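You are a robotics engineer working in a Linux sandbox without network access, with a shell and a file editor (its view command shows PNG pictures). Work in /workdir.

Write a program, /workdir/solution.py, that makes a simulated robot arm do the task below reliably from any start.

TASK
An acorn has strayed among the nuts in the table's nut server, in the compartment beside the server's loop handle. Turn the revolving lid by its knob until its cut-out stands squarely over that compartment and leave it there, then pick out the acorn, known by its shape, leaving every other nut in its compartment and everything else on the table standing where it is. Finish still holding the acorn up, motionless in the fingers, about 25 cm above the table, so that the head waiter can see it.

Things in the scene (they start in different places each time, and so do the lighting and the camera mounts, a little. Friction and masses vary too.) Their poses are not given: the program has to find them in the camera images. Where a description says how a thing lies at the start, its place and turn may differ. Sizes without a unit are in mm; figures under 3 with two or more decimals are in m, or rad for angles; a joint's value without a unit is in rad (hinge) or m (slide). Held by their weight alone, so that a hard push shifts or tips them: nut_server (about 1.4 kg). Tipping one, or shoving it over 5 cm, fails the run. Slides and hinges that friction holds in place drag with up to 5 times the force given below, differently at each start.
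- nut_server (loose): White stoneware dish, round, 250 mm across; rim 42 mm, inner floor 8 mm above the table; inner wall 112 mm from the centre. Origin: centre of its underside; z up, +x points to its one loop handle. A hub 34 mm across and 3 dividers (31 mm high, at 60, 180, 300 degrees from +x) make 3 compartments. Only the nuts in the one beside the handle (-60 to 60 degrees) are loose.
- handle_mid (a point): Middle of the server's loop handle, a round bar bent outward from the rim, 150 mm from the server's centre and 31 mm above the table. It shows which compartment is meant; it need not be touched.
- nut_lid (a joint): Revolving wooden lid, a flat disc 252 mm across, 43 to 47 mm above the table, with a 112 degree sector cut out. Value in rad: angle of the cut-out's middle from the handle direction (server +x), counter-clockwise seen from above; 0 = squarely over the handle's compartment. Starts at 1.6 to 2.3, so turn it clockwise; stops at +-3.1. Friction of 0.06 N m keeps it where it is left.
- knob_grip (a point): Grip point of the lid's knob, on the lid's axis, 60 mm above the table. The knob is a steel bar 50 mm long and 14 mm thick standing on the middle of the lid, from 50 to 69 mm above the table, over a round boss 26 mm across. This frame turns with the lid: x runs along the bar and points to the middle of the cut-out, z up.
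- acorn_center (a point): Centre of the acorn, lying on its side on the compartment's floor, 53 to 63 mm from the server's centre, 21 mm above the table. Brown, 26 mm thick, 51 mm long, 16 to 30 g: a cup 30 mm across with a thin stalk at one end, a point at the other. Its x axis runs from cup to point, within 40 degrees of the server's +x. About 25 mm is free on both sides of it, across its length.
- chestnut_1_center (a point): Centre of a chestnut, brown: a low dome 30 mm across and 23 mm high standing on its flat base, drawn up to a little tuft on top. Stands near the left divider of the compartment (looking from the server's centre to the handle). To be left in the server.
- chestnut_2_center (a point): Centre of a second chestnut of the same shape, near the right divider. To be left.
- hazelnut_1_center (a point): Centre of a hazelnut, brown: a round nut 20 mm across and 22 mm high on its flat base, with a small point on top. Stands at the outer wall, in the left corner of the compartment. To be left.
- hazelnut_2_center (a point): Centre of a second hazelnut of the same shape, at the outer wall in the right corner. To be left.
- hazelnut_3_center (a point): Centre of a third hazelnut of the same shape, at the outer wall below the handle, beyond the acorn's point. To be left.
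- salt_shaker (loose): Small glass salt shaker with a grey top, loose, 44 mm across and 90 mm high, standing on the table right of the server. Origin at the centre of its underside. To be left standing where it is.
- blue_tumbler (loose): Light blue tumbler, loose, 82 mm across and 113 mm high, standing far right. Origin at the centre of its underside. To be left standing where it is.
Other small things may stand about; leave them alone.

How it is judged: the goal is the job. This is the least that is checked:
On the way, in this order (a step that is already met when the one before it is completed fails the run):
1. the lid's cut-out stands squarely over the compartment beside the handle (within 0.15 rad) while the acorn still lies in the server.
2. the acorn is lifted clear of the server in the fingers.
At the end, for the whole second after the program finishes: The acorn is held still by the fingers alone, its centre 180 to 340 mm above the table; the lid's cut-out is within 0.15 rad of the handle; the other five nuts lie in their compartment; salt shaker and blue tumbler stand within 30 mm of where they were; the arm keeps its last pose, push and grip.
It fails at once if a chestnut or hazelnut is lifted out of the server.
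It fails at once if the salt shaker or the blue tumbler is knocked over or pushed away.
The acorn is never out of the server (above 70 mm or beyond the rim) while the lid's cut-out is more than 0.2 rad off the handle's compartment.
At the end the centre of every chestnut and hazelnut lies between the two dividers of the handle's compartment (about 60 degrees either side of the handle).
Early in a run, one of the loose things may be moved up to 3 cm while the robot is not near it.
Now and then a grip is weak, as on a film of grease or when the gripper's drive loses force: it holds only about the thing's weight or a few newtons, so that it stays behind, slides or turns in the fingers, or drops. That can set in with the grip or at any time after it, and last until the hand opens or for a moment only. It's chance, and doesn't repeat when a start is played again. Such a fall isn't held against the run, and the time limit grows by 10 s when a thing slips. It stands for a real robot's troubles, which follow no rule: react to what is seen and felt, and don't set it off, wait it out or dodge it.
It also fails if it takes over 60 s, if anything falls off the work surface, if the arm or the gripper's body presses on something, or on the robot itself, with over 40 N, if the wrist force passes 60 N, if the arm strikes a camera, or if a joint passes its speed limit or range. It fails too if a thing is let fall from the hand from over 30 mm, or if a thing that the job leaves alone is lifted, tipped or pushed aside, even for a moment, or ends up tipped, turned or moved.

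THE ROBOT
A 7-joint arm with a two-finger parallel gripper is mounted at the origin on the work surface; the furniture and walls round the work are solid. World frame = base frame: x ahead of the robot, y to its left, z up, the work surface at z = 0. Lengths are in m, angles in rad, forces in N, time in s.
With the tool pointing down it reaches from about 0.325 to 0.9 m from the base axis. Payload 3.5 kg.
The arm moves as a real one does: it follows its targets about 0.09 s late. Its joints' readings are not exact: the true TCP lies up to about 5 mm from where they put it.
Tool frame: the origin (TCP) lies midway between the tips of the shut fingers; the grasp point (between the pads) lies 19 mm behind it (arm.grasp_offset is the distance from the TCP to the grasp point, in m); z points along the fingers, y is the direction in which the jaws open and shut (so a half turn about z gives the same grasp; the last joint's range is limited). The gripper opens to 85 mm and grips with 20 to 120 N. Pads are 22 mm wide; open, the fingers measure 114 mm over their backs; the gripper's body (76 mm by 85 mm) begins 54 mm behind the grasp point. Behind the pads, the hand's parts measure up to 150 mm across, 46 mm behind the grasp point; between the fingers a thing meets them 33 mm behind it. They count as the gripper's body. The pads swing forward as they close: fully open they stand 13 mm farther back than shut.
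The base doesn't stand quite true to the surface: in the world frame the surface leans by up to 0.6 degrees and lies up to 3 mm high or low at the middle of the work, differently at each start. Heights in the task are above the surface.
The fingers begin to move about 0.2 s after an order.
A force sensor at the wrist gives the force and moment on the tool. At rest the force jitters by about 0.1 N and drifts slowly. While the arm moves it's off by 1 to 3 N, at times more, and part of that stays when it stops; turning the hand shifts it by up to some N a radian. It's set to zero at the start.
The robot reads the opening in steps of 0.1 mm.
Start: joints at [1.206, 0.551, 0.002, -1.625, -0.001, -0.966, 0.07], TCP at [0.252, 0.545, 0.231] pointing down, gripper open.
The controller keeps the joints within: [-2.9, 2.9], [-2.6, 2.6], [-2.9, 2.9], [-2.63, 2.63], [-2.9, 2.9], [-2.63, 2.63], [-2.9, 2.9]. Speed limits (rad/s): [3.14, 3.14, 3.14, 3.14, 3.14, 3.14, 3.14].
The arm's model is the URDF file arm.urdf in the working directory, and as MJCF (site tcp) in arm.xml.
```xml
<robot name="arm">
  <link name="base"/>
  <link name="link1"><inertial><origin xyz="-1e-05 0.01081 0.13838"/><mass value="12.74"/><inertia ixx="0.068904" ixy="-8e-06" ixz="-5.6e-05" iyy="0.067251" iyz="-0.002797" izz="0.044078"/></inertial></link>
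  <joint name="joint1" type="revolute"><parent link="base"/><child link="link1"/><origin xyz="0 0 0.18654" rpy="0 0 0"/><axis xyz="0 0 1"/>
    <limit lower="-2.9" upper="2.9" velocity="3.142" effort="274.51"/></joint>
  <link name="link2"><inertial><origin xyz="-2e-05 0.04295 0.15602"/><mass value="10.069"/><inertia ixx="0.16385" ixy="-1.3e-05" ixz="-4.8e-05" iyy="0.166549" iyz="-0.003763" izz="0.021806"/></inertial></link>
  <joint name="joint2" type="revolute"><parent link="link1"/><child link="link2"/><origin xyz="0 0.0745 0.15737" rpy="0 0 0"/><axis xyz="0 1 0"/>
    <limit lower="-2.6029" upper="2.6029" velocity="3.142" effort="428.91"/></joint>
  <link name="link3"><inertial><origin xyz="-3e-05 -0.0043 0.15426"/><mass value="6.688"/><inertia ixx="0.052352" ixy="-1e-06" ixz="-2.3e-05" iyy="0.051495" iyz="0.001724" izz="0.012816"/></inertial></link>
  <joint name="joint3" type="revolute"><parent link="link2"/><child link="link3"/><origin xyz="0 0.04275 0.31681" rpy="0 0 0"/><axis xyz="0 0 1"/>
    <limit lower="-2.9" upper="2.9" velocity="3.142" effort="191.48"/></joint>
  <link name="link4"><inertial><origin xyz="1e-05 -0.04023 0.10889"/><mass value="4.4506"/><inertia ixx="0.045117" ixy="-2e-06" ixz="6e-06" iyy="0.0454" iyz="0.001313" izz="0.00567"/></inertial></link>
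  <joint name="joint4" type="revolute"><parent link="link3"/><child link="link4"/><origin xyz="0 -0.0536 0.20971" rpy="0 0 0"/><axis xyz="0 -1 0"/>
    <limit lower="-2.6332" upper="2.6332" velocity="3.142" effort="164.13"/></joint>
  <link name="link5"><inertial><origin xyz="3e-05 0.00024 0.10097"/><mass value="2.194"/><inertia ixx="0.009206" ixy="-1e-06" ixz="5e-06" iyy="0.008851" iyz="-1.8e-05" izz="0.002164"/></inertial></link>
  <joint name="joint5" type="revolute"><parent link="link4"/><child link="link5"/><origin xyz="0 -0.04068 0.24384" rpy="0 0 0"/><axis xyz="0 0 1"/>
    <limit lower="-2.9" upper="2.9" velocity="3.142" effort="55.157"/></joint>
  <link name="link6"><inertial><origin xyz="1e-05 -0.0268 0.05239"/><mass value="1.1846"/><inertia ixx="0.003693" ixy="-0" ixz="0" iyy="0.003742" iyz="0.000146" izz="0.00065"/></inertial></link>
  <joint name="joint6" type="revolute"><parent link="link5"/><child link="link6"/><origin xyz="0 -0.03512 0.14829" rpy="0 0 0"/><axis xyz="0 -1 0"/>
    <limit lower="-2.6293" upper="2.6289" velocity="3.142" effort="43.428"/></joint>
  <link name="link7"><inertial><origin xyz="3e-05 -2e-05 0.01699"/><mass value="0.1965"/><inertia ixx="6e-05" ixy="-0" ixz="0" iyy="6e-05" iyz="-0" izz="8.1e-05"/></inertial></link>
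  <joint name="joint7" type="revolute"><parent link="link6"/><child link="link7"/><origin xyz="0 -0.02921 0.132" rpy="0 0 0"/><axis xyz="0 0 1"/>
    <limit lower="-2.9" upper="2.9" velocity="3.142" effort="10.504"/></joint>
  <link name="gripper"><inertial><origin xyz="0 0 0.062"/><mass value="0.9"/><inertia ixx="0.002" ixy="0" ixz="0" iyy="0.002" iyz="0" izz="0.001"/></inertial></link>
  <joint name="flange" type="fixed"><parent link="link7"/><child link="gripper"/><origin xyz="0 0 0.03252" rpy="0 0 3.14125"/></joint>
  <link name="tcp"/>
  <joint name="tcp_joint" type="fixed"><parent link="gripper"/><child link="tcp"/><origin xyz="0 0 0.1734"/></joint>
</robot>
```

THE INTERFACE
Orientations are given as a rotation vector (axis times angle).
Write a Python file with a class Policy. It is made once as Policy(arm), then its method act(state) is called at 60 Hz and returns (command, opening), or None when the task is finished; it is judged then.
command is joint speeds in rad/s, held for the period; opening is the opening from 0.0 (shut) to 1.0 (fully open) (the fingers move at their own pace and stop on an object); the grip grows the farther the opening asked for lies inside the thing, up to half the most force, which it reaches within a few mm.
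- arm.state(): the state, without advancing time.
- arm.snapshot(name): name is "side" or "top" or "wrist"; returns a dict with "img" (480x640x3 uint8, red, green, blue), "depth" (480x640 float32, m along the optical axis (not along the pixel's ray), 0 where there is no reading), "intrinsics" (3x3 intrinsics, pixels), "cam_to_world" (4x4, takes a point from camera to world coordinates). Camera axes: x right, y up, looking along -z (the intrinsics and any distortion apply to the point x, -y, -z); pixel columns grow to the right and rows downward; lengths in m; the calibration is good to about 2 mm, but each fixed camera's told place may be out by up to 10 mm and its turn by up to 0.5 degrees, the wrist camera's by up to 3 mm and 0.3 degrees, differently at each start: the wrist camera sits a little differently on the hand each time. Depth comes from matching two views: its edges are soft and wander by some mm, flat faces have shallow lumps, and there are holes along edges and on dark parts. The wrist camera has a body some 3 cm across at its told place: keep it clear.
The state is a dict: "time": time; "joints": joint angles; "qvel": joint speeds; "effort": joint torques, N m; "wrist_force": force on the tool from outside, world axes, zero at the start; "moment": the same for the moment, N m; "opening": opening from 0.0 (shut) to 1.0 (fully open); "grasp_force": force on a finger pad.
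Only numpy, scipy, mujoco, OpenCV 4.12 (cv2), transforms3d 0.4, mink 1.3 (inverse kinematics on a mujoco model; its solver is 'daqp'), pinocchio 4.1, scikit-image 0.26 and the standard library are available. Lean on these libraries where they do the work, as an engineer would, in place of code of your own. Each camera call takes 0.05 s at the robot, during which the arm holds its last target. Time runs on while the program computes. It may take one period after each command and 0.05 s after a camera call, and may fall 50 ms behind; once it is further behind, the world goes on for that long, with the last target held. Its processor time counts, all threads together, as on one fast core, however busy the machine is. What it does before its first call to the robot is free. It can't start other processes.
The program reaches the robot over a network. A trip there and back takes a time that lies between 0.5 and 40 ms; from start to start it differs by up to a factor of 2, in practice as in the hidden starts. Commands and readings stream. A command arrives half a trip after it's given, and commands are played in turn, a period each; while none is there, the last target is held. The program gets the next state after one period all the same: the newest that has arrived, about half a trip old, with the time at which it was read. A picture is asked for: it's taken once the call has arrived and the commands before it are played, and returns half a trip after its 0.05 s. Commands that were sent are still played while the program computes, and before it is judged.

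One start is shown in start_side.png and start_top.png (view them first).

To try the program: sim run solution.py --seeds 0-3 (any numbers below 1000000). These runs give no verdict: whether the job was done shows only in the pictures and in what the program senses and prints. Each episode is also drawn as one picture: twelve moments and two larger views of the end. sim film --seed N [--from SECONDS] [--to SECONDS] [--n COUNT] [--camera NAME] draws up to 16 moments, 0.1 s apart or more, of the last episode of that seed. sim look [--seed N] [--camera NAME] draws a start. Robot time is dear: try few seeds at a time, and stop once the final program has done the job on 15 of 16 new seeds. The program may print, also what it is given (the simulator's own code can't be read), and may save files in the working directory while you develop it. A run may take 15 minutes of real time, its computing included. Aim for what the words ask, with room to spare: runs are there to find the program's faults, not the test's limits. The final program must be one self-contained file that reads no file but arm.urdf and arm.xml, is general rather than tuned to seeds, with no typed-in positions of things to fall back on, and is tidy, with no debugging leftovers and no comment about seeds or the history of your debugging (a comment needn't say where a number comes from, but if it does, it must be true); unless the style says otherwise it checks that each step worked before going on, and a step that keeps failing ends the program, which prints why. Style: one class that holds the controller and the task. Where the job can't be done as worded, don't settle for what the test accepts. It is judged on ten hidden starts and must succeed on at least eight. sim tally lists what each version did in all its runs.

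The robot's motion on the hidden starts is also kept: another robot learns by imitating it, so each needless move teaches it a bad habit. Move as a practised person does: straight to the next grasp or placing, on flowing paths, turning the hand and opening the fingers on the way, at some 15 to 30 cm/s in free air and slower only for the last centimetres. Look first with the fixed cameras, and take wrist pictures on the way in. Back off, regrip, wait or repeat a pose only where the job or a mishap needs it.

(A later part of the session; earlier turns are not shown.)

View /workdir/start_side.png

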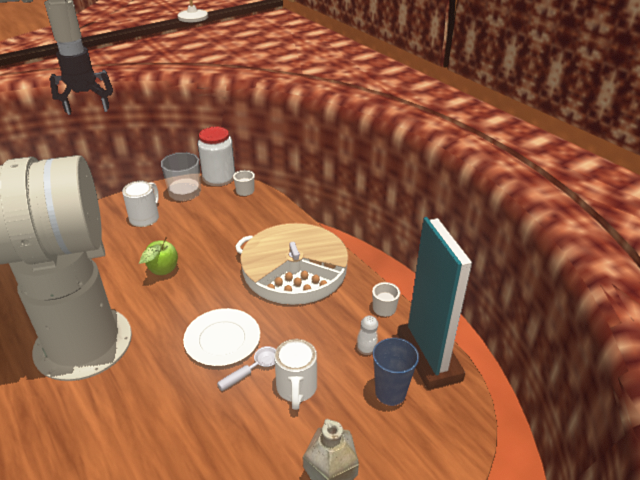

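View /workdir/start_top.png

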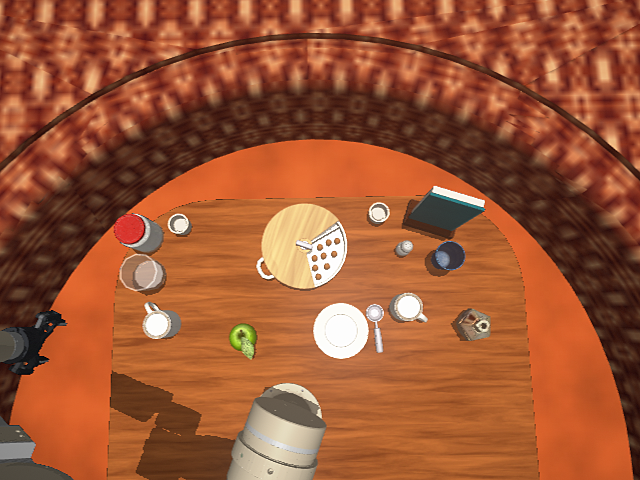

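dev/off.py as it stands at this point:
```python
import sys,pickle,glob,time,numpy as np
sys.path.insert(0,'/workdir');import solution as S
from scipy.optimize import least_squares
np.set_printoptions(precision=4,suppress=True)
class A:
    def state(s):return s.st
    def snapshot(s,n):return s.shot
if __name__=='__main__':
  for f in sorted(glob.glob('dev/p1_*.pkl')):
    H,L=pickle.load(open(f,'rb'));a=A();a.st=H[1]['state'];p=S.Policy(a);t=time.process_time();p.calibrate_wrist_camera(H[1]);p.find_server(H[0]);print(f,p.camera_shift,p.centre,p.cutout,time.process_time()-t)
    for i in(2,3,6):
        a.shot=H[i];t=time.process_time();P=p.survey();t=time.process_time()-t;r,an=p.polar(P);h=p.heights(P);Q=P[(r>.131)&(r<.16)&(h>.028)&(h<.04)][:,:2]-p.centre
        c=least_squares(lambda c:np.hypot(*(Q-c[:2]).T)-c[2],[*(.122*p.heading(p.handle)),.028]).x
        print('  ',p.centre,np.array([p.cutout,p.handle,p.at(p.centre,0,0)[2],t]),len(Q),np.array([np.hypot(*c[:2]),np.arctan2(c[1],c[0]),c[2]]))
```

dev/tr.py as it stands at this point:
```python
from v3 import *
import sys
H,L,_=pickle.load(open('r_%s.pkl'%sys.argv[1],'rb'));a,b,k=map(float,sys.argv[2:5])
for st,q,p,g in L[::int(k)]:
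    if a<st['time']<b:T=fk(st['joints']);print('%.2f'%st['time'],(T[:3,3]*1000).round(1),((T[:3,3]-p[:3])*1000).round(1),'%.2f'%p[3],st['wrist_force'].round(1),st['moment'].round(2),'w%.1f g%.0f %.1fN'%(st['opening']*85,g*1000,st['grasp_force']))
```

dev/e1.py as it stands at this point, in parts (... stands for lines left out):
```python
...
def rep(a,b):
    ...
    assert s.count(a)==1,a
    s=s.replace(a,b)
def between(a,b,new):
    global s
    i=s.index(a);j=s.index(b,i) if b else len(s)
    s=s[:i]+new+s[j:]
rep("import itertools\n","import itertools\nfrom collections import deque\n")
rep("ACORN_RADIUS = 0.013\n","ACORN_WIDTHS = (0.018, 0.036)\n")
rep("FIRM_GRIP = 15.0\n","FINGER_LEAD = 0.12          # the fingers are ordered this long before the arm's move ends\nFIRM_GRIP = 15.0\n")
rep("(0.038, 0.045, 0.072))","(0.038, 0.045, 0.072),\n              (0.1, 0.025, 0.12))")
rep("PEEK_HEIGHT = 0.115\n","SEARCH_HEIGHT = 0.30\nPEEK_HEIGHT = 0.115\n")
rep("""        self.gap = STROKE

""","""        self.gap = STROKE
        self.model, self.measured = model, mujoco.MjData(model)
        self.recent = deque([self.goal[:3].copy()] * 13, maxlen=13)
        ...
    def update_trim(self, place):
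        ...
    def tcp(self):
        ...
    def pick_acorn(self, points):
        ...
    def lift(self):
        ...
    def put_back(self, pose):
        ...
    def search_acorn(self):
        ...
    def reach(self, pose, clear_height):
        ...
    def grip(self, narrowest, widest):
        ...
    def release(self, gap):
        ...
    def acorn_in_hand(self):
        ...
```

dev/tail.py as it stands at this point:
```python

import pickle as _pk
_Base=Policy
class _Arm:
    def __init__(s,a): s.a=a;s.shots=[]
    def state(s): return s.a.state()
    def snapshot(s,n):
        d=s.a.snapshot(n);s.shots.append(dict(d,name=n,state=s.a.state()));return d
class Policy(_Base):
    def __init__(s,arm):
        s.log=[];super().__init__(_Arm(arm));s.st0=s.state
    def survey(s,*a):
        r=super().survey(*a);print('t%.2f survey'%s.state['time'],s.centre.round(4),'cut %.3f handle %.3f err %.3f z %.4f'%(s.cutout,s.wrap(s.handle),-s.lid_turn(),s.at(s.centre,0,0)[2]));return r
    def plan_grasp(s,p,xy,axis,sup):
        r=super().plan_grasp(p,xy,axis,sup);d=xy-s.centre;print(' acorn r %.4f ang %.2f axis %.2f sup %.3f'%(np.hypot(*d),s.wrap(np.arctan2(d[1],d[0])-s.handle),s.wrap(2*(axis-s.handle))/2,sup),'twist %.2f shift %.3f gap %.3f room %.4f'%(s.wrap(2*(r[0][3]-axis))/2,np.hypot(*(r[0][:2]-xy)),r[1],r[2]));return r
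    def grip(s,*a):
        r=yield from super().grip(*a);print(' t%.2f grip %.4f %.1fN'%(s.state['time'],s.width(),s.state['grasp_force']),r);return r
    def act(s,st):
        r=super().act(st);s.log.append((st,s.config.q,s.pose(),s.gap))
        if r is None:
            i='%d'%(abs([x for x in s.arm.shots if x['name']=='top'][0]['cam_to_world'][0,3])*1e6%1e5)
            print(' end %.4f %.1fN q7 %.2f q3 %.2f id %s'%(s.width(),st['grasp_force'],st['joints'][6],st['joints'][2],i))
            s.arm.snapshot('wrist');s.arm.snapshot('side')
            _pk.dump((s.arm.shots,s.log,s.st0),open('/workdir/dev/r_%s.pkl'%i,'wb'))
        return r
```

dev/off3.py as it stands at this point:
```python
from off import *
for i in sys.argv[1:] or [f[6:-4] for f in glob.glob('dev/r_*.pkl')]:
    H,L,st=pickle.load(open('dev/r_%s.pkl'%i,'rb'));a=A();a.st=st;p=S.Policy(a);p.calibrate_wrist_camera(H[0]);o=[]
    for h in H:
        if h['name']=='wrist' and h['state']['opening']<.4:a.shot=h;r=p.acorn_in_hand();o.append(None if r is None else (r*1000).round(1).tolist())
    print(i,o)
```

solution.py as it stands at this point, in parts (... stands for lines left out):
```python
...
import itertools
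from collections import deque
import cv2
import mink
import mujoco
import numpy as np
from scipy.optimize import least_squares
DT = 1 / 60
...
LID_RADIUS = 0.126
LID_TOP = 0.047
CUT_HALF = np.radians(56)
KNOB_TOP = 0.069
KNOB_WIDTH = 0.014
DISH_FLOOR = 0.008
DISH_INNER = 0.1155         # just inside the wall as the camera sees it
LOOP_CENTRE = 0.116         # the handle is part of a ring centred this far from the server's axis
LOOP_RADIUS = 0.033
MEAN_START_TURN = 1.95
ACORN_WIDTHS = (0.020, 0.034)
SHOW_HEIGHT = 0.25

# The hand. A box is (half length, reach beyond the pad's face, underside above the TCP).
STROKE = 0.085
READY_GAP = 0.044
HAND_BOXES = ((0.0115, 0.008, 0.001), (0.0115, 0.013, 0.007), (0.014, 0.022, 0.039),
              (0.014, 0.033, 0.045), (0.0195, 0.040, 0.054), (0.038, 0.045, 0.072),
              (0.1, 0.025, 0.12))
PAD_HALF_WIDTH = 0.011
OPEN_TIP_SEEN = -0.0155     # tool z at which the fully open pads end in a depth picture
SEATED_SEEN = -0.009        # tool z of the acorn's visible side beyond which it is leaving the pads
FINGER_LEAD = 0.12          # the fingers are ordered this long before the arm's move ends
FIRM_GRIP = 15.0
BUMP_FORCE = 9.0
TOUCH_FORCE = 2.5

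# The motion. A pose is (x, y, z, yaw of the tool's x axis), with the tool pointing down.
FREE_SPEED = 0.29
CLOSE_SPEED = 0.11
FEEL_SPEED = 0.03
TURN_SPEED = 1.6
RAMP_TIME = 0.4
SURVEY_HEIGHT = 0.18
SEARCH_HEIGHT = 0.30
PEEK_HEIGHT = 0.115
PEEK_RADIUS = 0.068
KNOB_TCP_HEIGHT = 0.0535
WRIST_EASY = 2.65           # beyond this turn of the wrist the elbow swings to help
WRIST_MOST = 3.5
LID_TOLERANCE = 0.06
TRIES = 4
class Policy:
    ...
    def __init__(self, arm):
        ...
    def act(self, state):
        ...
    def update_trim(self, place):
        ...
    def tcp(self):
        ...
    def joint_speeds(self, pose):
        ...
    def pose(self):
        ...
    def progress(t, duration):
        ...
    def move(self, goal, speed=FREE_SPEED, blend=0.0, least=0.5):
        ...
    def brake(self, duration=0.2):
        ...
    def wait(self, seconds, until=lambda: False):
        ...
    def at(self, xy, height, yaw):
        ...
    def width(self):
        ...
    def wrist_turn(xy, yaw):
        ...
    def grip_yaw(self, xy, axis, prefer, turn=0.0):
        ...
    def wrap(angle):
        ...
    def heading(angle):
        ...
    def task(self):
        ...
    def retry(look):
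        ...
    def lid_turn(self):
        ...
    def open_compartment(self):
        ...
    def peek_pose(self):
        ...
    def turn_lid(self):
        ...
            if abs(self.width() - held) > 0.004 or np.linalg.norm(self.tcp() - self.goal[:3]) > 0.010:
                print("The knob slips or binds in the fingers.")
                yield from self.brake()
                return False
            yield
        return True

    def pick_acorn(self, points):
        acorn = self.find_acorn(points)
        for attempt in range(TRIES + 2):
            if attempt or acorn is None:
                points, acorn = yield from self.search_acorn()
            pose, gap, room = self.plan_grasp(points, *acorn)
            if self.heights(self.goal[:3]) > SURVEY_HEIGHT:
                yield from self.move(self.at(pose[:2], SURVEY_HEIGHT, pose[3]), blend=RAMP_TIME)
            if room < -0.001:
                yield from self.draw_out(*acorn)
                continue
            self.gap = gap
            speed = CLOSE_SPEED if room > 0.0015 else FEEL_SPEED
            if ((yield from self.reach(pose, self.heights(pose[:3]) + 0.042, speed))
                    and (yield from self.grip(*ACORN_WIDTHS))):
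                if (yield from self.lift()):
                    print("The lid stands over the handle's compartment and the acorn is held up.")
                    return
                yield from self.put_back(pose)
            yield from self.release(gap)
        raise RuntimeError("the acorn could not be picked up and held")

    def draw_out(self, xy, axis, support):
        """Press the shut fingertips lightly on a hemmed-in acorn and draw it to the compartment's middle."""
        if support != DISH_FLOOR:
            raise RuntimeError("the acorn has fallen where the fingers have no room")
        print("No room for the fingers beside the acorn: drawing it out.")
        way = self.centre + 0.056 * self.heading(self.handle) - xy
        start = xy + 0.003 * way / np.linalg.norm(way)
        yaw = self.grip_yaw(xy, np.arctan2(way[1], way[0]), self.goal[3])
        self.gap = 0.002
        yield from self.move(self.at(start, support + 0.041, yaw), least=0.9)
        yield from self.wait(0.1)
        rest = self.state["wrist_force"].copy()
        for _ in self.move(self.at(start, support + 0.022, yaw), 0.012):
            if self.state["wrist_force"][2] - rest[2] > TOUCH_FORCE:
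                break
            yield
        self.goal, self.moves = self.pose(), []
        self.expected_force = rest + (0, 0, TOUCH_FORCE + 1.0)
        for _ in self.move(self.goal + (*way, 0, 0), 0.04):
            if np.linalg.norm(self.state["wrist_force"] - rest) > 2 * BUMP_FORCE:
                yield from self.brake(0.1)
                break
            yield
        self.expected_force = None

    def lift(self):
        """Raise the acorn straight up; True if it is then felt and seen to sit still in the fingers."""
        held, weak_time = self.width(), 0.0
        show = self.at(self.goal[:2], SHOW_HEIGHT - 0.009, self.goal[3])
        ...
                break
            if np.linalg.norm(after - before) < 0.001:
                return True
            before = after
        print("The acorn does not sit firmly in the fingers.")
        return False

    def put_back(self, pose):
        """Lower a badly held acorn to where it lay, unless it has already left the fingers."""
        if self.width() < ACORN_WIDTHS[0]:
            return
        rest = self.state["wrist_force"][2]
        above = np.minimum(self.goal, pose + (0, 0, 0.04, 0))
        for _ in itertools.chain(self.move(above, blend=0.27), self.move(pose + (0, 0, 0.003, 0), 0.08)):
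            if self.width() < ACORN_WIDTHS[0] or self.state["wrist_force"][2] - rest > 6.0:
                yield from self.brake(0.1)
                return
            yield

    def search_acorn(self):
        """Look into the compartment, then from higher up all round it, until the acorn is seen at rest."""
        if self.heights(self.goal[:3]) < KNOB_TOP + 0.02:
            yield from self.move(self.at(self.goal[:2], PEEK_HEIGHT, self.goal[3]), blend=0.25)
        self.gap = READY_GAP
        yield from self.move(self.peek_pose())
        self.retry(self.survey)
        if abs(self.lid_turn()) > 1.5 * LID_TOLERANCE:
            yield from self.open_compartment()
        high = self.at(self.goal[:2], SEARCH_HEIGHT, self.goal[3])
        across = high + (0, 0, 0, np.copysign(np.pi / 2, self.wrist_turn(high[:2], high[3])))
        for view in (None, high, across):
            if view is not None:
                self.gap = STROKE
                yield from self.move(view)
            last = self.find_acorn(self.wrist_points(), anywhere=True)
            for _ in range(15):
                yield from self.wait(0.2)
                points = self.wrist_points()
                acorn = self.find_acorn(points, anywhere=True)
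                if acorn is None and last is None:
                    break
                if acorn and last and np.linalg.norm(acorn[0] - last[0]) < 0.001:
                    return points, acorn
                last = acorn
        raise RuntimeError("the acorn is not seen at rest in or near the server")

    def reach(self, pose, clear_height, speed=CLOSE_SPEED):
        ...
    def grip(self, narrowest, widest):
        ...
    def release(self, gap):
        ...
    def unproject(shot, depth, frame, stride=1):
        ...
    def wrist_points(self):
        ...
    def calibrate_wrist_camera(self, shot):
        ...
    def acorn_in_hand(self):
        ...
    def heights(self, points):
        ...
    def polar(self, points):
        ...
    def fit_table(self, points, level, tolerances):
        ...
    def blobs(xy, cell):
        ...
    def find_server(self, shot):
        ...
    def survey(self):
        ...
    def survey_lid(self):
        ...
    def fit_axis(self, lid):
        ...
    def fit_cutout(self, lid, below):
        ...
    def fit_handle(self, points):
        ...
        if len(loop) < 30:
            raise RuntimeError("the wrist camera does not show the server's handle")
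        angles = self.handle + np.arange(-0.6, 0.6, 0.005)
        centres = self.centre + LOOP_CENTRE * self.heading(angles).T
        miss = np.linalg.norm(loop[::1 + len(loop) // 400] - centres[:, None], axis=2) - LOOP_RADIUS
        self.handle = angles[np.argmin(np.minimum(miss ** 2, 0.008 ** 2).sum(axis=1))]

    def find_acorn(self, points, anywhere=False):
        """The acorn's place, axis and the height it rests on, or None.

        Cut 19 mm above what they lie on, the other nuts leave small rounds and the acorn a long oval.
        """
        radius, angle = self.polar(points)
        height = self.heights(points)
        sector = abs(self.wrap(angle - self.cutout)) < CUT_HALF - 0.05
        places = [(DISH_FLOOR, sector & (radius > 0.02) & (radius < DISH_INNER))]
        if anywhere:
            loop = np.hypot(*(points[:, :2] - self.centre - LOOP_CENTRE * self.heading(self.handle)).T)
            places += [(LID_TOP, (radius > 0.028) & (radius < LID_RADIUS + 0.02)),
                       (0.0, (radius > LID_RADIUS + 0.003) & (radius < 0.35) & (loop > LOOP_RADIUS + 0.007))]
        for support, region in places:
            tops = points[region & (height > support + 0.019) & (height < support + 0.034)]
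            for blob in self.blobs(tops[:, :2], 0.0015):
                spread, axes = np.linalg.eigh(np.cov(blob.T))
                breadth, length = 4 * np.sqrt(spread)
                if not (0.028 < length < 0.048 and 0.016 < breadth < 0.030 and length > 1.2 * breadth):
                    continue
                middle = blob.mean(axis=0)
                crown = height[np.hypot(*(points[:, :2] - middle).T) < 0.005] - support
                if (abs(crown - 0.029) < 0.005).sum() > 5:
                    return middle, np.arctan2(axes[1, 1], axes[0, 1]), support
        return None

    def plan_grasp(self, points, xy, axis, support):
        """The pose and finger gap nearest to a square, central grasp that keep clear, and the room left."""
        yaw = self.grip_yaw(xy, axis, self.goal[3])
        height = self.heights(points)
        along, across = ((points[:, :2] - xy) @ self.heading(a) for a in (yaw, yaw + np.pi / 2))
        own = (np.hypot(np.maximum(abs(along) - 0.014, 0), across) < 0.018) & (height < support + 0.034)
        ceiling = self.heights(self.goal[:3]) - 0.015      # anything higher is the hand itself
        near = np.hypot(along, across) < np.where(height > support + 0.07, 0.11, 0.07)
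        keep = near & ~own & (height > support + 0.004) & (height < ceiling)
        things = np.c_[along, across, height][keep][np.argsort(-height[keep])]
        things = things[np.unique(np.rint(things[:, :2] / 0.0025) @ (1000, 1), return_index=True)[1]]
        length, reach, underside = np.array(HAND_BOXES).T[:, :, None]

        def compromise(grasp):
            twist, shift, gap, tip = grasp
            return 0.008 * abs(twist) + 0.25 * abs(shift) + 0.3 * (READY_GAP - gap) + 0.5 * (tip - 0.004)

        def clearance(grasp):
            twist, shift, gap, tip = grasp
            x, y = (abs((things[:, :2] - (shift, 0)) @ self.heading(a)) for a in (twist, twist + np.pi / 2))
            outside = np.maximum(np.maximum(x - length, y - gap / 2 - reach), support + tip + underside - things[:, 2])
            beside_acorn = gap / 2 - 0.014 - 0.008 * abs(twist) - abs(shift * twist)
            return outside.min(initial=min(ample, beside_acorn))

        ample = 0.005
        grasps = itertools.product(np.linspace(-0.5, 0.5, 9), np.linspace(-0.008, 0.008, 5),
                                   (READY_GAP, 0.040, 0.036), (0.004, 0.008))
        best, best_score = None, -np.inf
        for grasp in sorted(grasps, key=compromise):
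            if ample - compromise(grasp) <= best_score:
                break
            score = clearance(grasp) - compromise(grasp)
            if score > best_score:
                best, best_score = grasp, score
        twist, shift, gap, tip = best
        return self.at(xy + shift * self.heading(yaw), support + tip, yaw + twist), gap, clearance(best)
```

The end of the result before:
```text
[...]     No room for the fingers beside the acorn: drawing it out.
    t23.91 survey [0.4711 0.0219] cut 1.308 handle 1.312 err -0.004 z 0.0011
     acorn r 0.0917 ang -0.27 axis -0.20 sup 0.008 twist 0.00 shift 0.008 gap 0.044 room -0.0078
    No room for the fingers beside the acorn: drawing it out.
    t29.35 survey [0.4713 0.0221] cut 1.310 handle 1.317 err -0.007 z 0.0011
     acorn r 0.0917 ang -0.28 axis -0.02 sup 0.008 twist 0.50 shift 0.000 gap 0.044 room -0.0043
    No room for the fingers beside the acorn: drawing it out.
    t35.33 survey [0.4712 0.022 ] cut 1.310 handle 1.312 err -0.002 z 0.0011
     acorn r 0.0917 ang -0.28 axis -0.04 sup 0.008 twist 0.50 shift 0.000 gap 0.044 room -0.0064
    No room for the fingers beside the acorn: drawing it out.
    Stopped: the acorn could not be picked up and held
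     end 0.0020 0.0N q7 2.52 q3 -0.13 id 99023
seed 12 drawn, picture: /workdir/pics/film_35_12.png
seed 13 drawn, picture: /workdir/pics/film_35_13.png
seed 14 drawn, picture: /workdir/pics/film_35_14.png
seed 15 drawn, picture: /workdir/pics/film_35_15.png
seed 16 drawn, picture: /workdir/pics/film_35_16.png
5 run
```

```bash
cd /workdir; cat > dev/off5.py <<'E'
from off import *
import cv2
def load(i,k):
    H,L,st=pickle.load(open('dev/r_%s.pkl'%i,'rb'));a=A();a.st=st;p=S.Policy(a);p.calibrate_wrist_camera(H[0]);p.find_server(H[1]);W=[h for h in H if h['name']=='wrist']
    a.shot=W[1];p.survey();a.shot=W[k];P=p.survey();p.goal=p.peek_pose();return p,P,W[k]
def pix(s,X):
    c=(np.array(X)-s['cam_to_world'][:3,3])@s['cam_to_world'][:3,:3];K=s['intrinsics'];return np.array([K[0,2]+K[0,0]*c[0]/-c[2],K[1,2]-K[1,1]*c[1]/-c[2]])
if __name__=='__main__':
  I=[]
  for i in '95701 34044 95234 5628 99023 95810'.split():
    p,P,s=load(i,6);ac=p.find_acorn(P,True);im=cv2.resize(s['img'][130:380,200:500],None,fx=2,fy=2)
    f=lambda xy,h:tuple(((pix(s,p.at(xy,h,0)[:3]-s['cam_to_world'][:3,:3]@p.camera_shift)-(200,130))*2).astype(int).tolist())
    cv2.line(im,f(ac[0]-.02*p.heading(ac[1]),.022),f(ac[0]+.02*p.heading(ac[1]),.022),(0,0,255),1)
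    t=time.process_time();r=p.plan_grasp(P,*ac);pose,gap=r[:2];print(i,'twist %.2f'%(p.wrap(2*(pose[3]-ac[1]))/2),(pose[:2]-ac[0])@p.heading(ac[1]),p.heights(pose[:3]),r[1:],time.process_time()-t)
    for sg in(1,-1):cv2.polylines(im,[np.array([f(pose[:2]+x*p.heading(pose[3])+sg*y*p.heading(pose[3]+np.pi/2),.02) for x,y in((-.011,gap/2),(.011,gap/2),(.011,gap/2+.008),(-.011,gap/2+.008))])],True,(0,255,0))
    I.append(im)
  cv2.imwrite('dev/a.png',np.vstack([np.hstack(I[:3]),np.hstack(I[3:])])[...,::-1])
E
python3 dev/off5.py; cd dev; python3 tr.py 99023 14.3 17.3 10
```

View /workdir/dev/a.png

```text
95701 twist 0.00 0.0 0.012 (0.044, np.float64(-0.009045390134035668)) 0.01870826499999989
34044 twist 0.25 -0.008000000000000016 0.012000000000000002 (0.044, np.float64(-0.0033840000876579623)) 0.029938583000000074
95234 twist 0.00 -0.008000000000000005 0.012 (0.044, np.float64(-0.002494624512973038)) 0.021278335000000093
5628 twist 0.00 0.003999999999999969 0.016 (0.044, np.float64(-0.0020238824116612375)) 0.01570982700000001
99023 twist 0.50 0.004000000000000015 0.012 (0.044, np.float64(-0.004366246978043607)) 0.01773343900000013
95810 twist 0.00 -0.004000000000000014 0.012 (0.044, np.float64(0.0004362979754617413)) 0.016073934000000012
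14.42 [512.9 100.1  47.6] [-0.7  0.5 -2.5] -2.44 [-0.1  0.9 -0.4] [0.04 0.   0.02] w2.0 g2 0.0N
14.58 [513.4  99.7  50. ] [-0.2  0.1 -0.1] -2.44 [-0.2  0.6 -0.1] [0.01 0.01 0.01] w2.0 g2 0.0N
14.75 [514.2  99.8  51.1] [0.5 0.2 1.9] -2.44 [-0.1  0.8 -0. ] [0.03 0.02 0.  ] w2.0 g2 0.0N
14.92 [514.4  99.5  49.3] [ 0.7 -0.1  2. ] -2.44 [-0.3  0.4  0.3] [0.03 0.02 0.  ] w2.0 g2 0.0N
15.08 [513.5  99.2  46.1] [-0.2 -0.4  0.8] -2.44 [-0.   0.6  0.2] [ 0.02  0.01 -0.  ] w2.0 g2 0.0N
15.25 [513.4  99.   44.2] [-0.3 -0.6  0.9] -2.44 [-0.3  0.6  0.3] [0.03 0.01 0.  ] w2.0 g2 0.0N
15.42 [513.1  99.1  42.2] [-0.5 -0.5  0.9] -2.44 [-0.1  0.5  0.3] [0.02 0.02 0.  ] w2.0 g2 0.0N
15.58 [513.5  99.8  40.4] [-0.2  0.2  1.1] -2.44 [-0.1  0.6  0.1] [ 0.03  0.   -0.01] w2.0 g2 0.0N
15.75 [513.8  99.9  38.5] [0.2 0.3 1.2] -2.44 [-0.2  0.8  0.3] [0.04 0.02 0.  ] w2.0 g2 0.0N
15.92 [514.   99.9  36.6] [0.4 0.3 1.3] -2.44 [-0.   0.7  0.3] [0.03 0.01 0.01] w2.0 g2 0.0N
16.08 [514.8  99.6  35.7] [1.4 0.3 1. ] -2.44 [-0.7 -0.2 12.9] [-0.05  0.13  0.01] w2.0 g2 6.5N
16.25 [514.3  99.3  35.9] [3.4 2.1 1.2] -2.44 [0.3 1.4 6.3] [ 0.21 -0.08 -0.  ] w2.0 g2 3.2N
16.42 [510.6  96.2  36.3] [4.6 3.1 1.6] -2.44 [0.5 2.5 8.1] [ 0.46 -0.08 -0.  ] w2.0 g2 3.9N
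16.58 [505.8  92.6  37.1] [4.9 3.7 2.4] -2.44 [ 0.   3.7 11.1] [ 0.8  -0.    0.01] w2.0 g2 4.7N
16.75 [499.1  87.2  37. ] [3.2 2.6 2.3] -2.44 [-0.3  0.3 -0.2] [0.01 0.02 0.01] w2.0 g2 0.0N
16.92 [493.8  83.   36.9] [3.1 2.8 2.2] -2.44 [0.1 0.7 0. ] [ 0.03  0.   -0.  ] w2.0 g2 0.0N
17.08 [488.8  78.7  36.9] [2.9 2.5 2.2] -2.44 [ 0.3  1.  -0.1] [ 0.05 -0.   -0.  ] w2.0 g2 0.0N
17.25 [484.4  74.9  36.8] [1.1 1.  2.1] -2.44 [-0.2  0.5  0.3] [0.03 0.01 0.  ] w2.0 g2 0.0N
```

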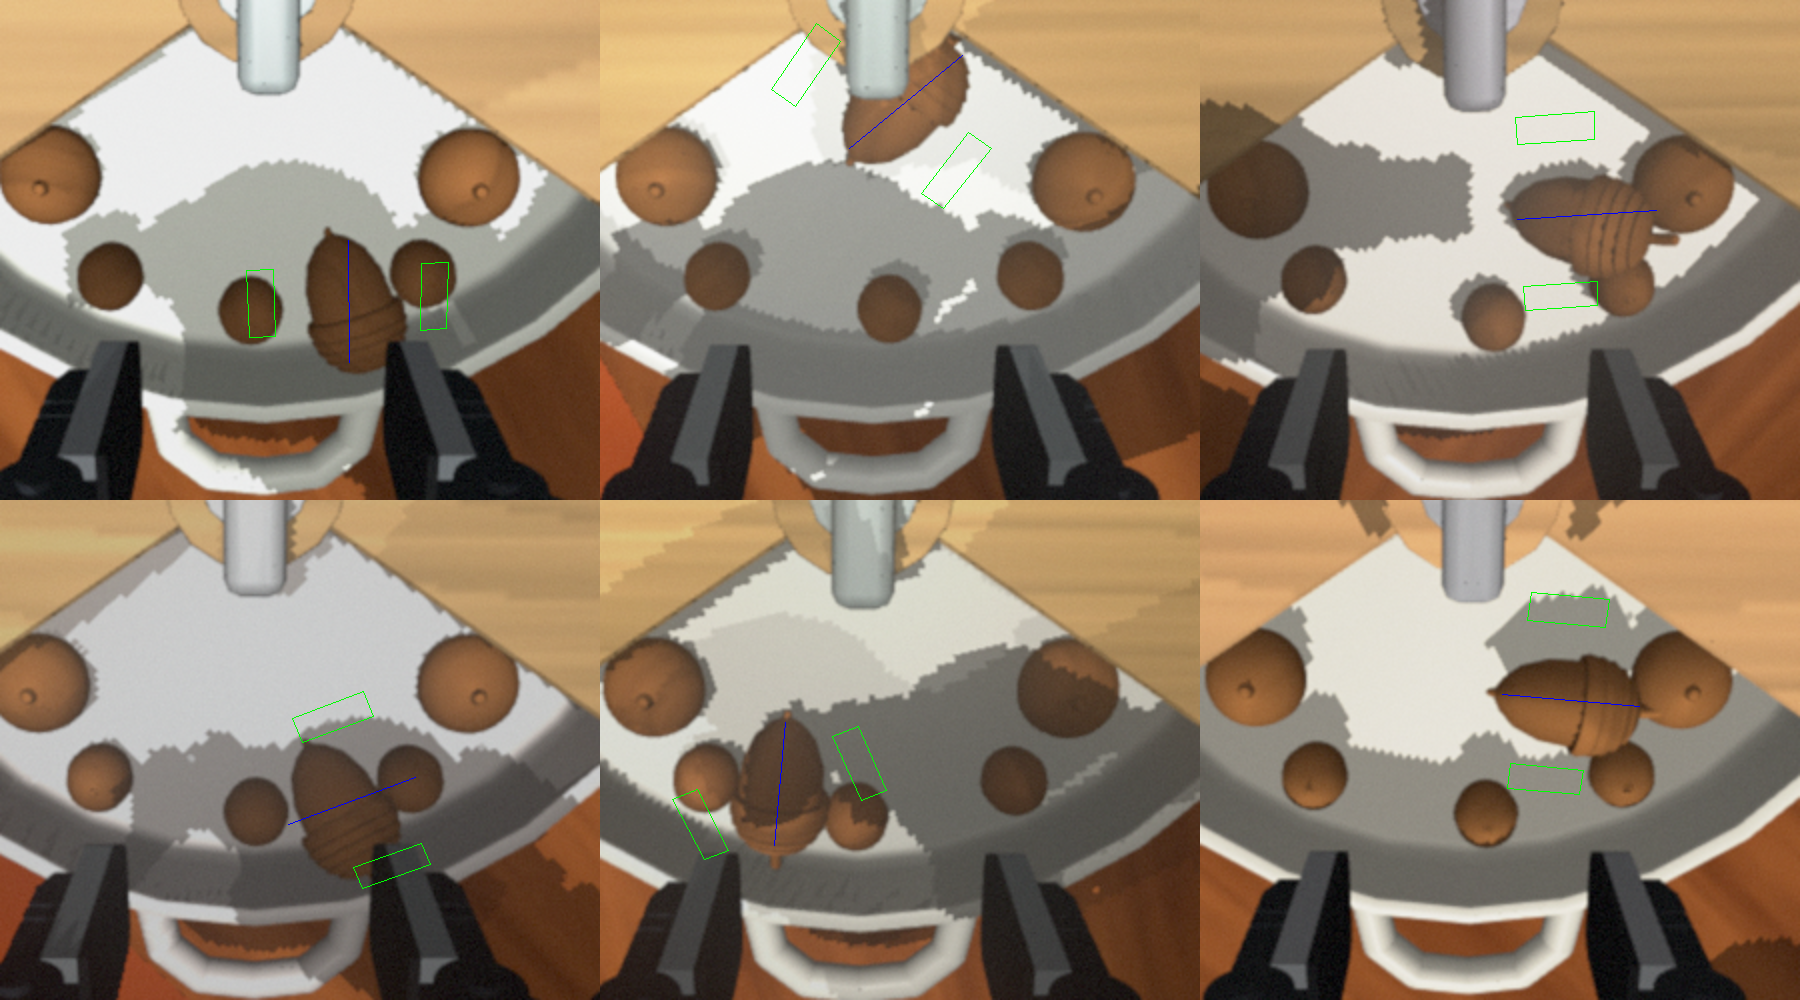

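```bash
cd /workdir; cat dev/ed.py - > dev/e4.py <<'E'
rep("\nTOUCH_FORCE = 2.5","")
rep("SHOW_HEIGHT =","ACORN_RADIUS = 0.013\nFREE_SPOT = 0.058           # distance of the compartment's roomy middle from the server's axis\nSHOW_HEIGHT =")
between("    def pick_acorn","    def lift",'''    def pick_acorn(self, points):
        acorn = self.find_acorn(points)
        for attempt in range(TRIES + 2):
            if attempt or acorn is None:
                points, acorn = yield from self.search_acorn()
            pose, gap, room, secure = self.plan_grasp(points, *acorn)
            if room < -0.004:
                raise RuntimeError("the acorn lies where the fingers have no room")
            self.gap = gap
            if self.heights(self.goal[:3]) > SURVEY_HEIGHT:
                yield from self.move(self.at(pose[:2], SURVEY_HEIGHT, pose[3]), blend=RAMP_TIME)
            speed = CLOSE_SPEED if secure and room > 0.0015 else FEEL_SPEED
            clear_height = max(LID_TOP + 0.007, self.heights(pose[:3]) + 0.03)
            if (yield from self.reach(pose, clear_height, speed)) and (yield from self.grip(*ACORN_WIDTHS)):
                if not secure:
                    yield from self.draw_out()
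                elif (yield from self.lift()):
                    print("The lid stands over the handle's compartment and the acorn is held up.")
                    return
                else:
                    yield from self.set_down(pose)
            yield from self.release(gap)
        raise RuntimeError("the acorn could not be picked up and held")

    def draw_out(self):
        """Bring an acorn that could only be pinched by an edge to the compartment's roomy middle."""
        print("No room for a full grip: moving the acorn to a free spot first.")
        spot = self.centre + FREE_SPOT * self.heading(self.handle)
        low = self.at(spot, DISH_FLOOR + 0.004, self.grip_yaw(spot, self.handle, self.goal[3]))
        if abs(low[3] - self.goal[3]) > np.pi / 2:
            low[3] = self.goal[3]
        height = self.heights(self.goal[:3])
        if height < LID_TOP and np.linalg.norm(self.goal[:2] - self.centre) < DISH_INNER:
            height += 0.003
        else:
            height = KNOB_TOP + 0.02
            yield from self.move(self.at(self.goal[:2], height, self.goal[3]), CLOSE_SPEED, blend=0.2)
        rest = self.state["wrist_force"].copy()
        for _ in self.move(self.at(spot, height, low[3]), CLOSE_SPEED, least=1.2):
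            if np.linalg.norm(self.state["wrist_force"] - rest) > BUMP_FORCE:
                yield from self.brake(0.1)
                return
            yield
        yield from self.set_down(low)

''')
between("    def put_back","    def search_acorn",'''    def set_down(self, pose):
        """Lower the acorn to `pose` or until it touches, unless it has already left the fingers."""
        if self.width() < ACORN_WIDTHS[0]:
            return
        rest = self.state["wrist_force"][2]
        path = [self.move(pose + (0, 0, 0.002, 0), FEEL_SPEED)]
        if self.goal[2] > pose[2] + 0.04:
            path.insert(0, self.move(pose + (0, 0, 0.03, 0), blend=0.2))
        for _ in itertools.chain(*path):
            if self.width() < ACORN_WIDTHS[0] or self.state["wrist_force"][2] - rest > 5.0:
                yield from self.brake(0.1)
                return
            yield

''')
between("    def find_acorn(",None,'''    def find_acorn(self, points, anywhere=False):
        """The acorn's place, axis, its middle's height and the height it rests on, or None.

        Cut 19 mm above what they lie on, the other nuts leave small rounds and the acorn a long oval.
        """
        radius, angle = self.polar(points)
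        height = self.heights(points)
        sector = abs(self.wrap(angle - self.cutout)) < CUT_HALF - 0.05
        places = [(DISH_FLOOR, 0.052, sector & (radius > 0.025) & (radius < DISH_INNER))]
        if anywhere:
            loop = np.hypot(*(points[:, :2] - self.centre - LOOP_CENTRE * self.heading(self.handle)).T)
            around = (radius > LID_RADIUS + 0.003) & (radius < 0.35) & (loop > LOOP_RADIUS + 0.007)
            places += [(LID_TOP, 0.034, (radius > 0.028) & (radius < LID_RADIUS + 0.02)), (0.0, 0.034, around)]
        for support, tallest, region in places:
            tops = points[region & (height > support + 0.019) & (height < support + tallest)]
            for blob in sorted(self.blobs(tops[:, :2], 0.0015), key=len, reverse=True):
                spread, axes = np.linalg.eigh(np.cov(blob.T))
                breadth, length = 4 * np.sqrt(spread)
                if not (0.028 < length < 0.052 and 0.016 < breadth < 0.034 and length > 1.15 * breadth):
                    continue
                middle = blob.mean(axis=0)
                crown = self.heights(tops[np.hypot(*(tops[:, :2] - middle).T) < 0.005])
                if len(crown) > 5 and np.median(crown) > support + 0.024:
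                    axis = np.arctan2(axes[1, 1], axes[0, 1])
                    return middle, axis, np.median(crown) - ACORN_RADIUS - 0.002, support
        return None

    def plan_grasp(self, points, xy, axis, middle, support):
        """The grasp nearest to a square, central one that keeps the hand clear of all else.

        Returns the pose, the finger gap, the room left and whether the pads cover the acorn's middle.
        """
        yaw = self.grip_yaw(xy, axis, self.goal[3])
        height = self.heights(points)
        along, across = ((points[:, :2] - xy) @ self.heading(a) for a in (yaw, yaw + np.pi / 2))
        own = (np.hypot(np.maximum(abs(along) - 0.012, 0), across) < 0.017) & (height < middle + 0.022)
        if support == DISH_FLOOR:
            own &= self.polar(points)[0] < DISH_INNER + 0.001
        ceiling = self.heights(self.goal[:3]) - 0.015       # anything higher is the hand itself
        near = np.hypot(along, across) < np.where(height > support + 0.07, 0.11, 0.07)
        keep = near & ~own & (height > support + 0.004) & (height < ceiling)
        things = np.c_[along, across, height][keep][np.argsort(-height[keep])]
        things = things[np.unique(np.rint(things[:, :2] / 0.002) @ (1000, 1), return_index=True)[1]]
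        length, reach, underside = np.array(HAND_BOXES).T[:, :, None]
        lowest = max(middle - 0.009, support + 0.004)
        ample = 0.005

        def compromise(grasp):
            twist, shift, gap, raised = grasp
            return 0.008 * abs(twist) + 0.25 * abs(shift) + 0.3 * (READY_GAP - gap) + 0.5 * raised

        def room(grasp):
            twist, shift, gap, raised = grasp
            x, y = (abs((things[:, :2] - shift * self.heading(twist)) @ self.heading(a))
                    for a in (twist, twist + np.pi / 2))
            over = lowest + raised + underside - things[:, 2]
            beside_acorn = gap / 2 - 0.014 - 0.008 * abs(twist)
            return np.maximum(np.maximum(x - length, y - gap / 2 - reach), over).min(initial=min(ample, beside_acorn))

        grasps = itertools.product(np.linspace(-0.5, 0.5, 9), np.linspace(-0.018, 0.018, 13),
                                   (READY_GAP, 0.040, 0.036, 0.032), (0.0, 0.004, 0.008, 0.011))
        best, best_score = None, -np.inf
        for grasp in sorted(grasps, key=compromise):
            if ample - compromise(grasp) <= best_score:
                break
            space = room(grasp)
            score = space + 4 * min(space - 0.0005, 0) - compromise(grasp)
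            if score > best_score:
                best, best_score = grasp, score
        twist, shift, gap, raised = best
        pose = self.at(xy + shift * self.heading(yaw + twist), lowest + raised, yaw + twist)
        return pose, gap, room(best), abs(shift) < 0.01 and raised < 0.006
''')
open('solution.py','w').write(s)
s=open('dev/tail.py').read()
s=s.replace("xy,axis,sup)","xy,axis,mid,sup)").replace("room %.4f'","room %.4f mid %.3f tip %.3f %s'").replace("r[1],r[2]))","r[1],r[2],mid,s.heights(r[0][:3]),r[3]))")
open('dev/tail.py','w').write(s)
E
python3 dev/e4.py; python3 dev/off5.py
cat > dev/off6.py <<'E'
from off5 import *
for f in sorted(glob.glob('dev/r_*.pkl')):
    i=f[6:-4]
    for k in(2,3):
        try:p,P,s=load(i,k)
        except RuntimeError:continue
        if abs(p.lid_turn())<.06:break
    t=time.process_time();ac=p.find_acorn(P);r=p.plan_grasp(P,*ac);print(i,'twist %.2f shift %.3f mid %.4f tip %.4f gap %.3f room %.4f %s cpu %.3f'%(p.wrap(2*(r[0][3]-ac[1]))/2,np.hypot(*(r[0][:2]-ac[0])),ac[2],p.heights(r[0][:3]),*r[1:],time.process_time()-t))
E
python3 dev/off6.py
```

View /workdir/dev/a.png

```text
95701 twist -0.50 0.0 0.01626019971106169 (0.032, np.float64(-0.002119889765636729), True) 0.09708477599999998
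34044 twist 0.38 -0.016749137194421653 0.012000000000000002 (0.044, np.float64(0.003716680217544094), np.False_) 0.09485588899999997
95234 twist -0.38 -0.002791522865736964 0.01895936072642649 (0.044, np.float64(0.00044950327769760316), True) 0.08668951699999994
5628 twist -0.12 0.005953186003375997 0.014129951388974023 (0.044, np.float64(-0.003006818501484392), True) 0.09671593700000014
99023 twist -0.12 -0.0178595580101279 0.02 (0.044, np.float64(0.00038077828766329425), np.False_) 0.10406893799999972
95810 twist -0.12 0.0 0.012 (0.04, np.float64(0.000706203595848583), True) 0.03559650000000003
11004 twist 0.00 shift 0.000 mid 0.0198 tip 0.0120 gap 0.044 room 0.0050 True cpu 0.010
11837 twist 0.00 shift 0.000 mid 0.0198 tip 0.0120 gap 0.044 room 0.0050 True cpu 0.010
14466 twist -0.00 shift 0.003 mid 0.0194 tip 0.0120 gap 0.044 room 0.0045 True cpu 0.010
17618 twist 0.12 shift 0.000 mid 0.0192 tip 0.0120 gap 0.040 room 0.0050 True cpu 0.011
18317 twist 0.00 shift 0.000 mid 0.0196 tip 0.0120 gap 0.044 room 0.0044 True cpu 0.009
24767 twist 0.00 shift 0.000 mid 0.0192 tip 0.0120 gap 0.044 room 0.0050 True cpu 0.010
2625 twist 0.00 shift 0.000 mid 0.0188 tip 0.0120 gap 0.040 room 0.0048 True cpu 0.010
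29090 twist 0.00 shift 0.000 mid 0.0195 tip 0.0120 gap 0.044 room 0.0050 True cpu 0.009
34044 twist 0.00 shift 0.000 mid 0.0194 tip 0.0120 gap 0.044 room 0.0050 True cpu 0.009
34674 twist -0.00 shift 0.000 mid 0.0197 tip 0.0120 gap 0.044 room 0.0034 True cpu 0.013
34968 twist -0.00 shift 0.000 mid 0.0198 tip 0.0120 gap 0.044 room 0.0050 True cpu 0.013
5628 twist 0.00 shift 0.000 mid 0.0193 tip 0.0120 gap 0.044 room 0.0050 True cpu 0.010
5969 twist 0.00 shift 0.000 mid 0.0190 tip 0.0120 gap 0.044 room 0.0044 True cpu 0.010
95234 twist 0.00 shift 0.000 mid 0.0190 tip 0.0120 gap 0.044 room 0.0050 True cpu 0.012
95701 twist 0.00 shift 0.000 mid 0.0193 tip 0.0120 gap 0.044 room 0.0039 True cpu 0.010
95810 twist 0.00 shift 0.000 mid 0.0197 tip 0.0120 gap 0.044 room 0.0039 True cpu 0.010
99023 twist 0.00 shift 0.003 mid 0.0192 tip 0.0120 gap 0.044 room 0.0041 True cpu 0.010
```

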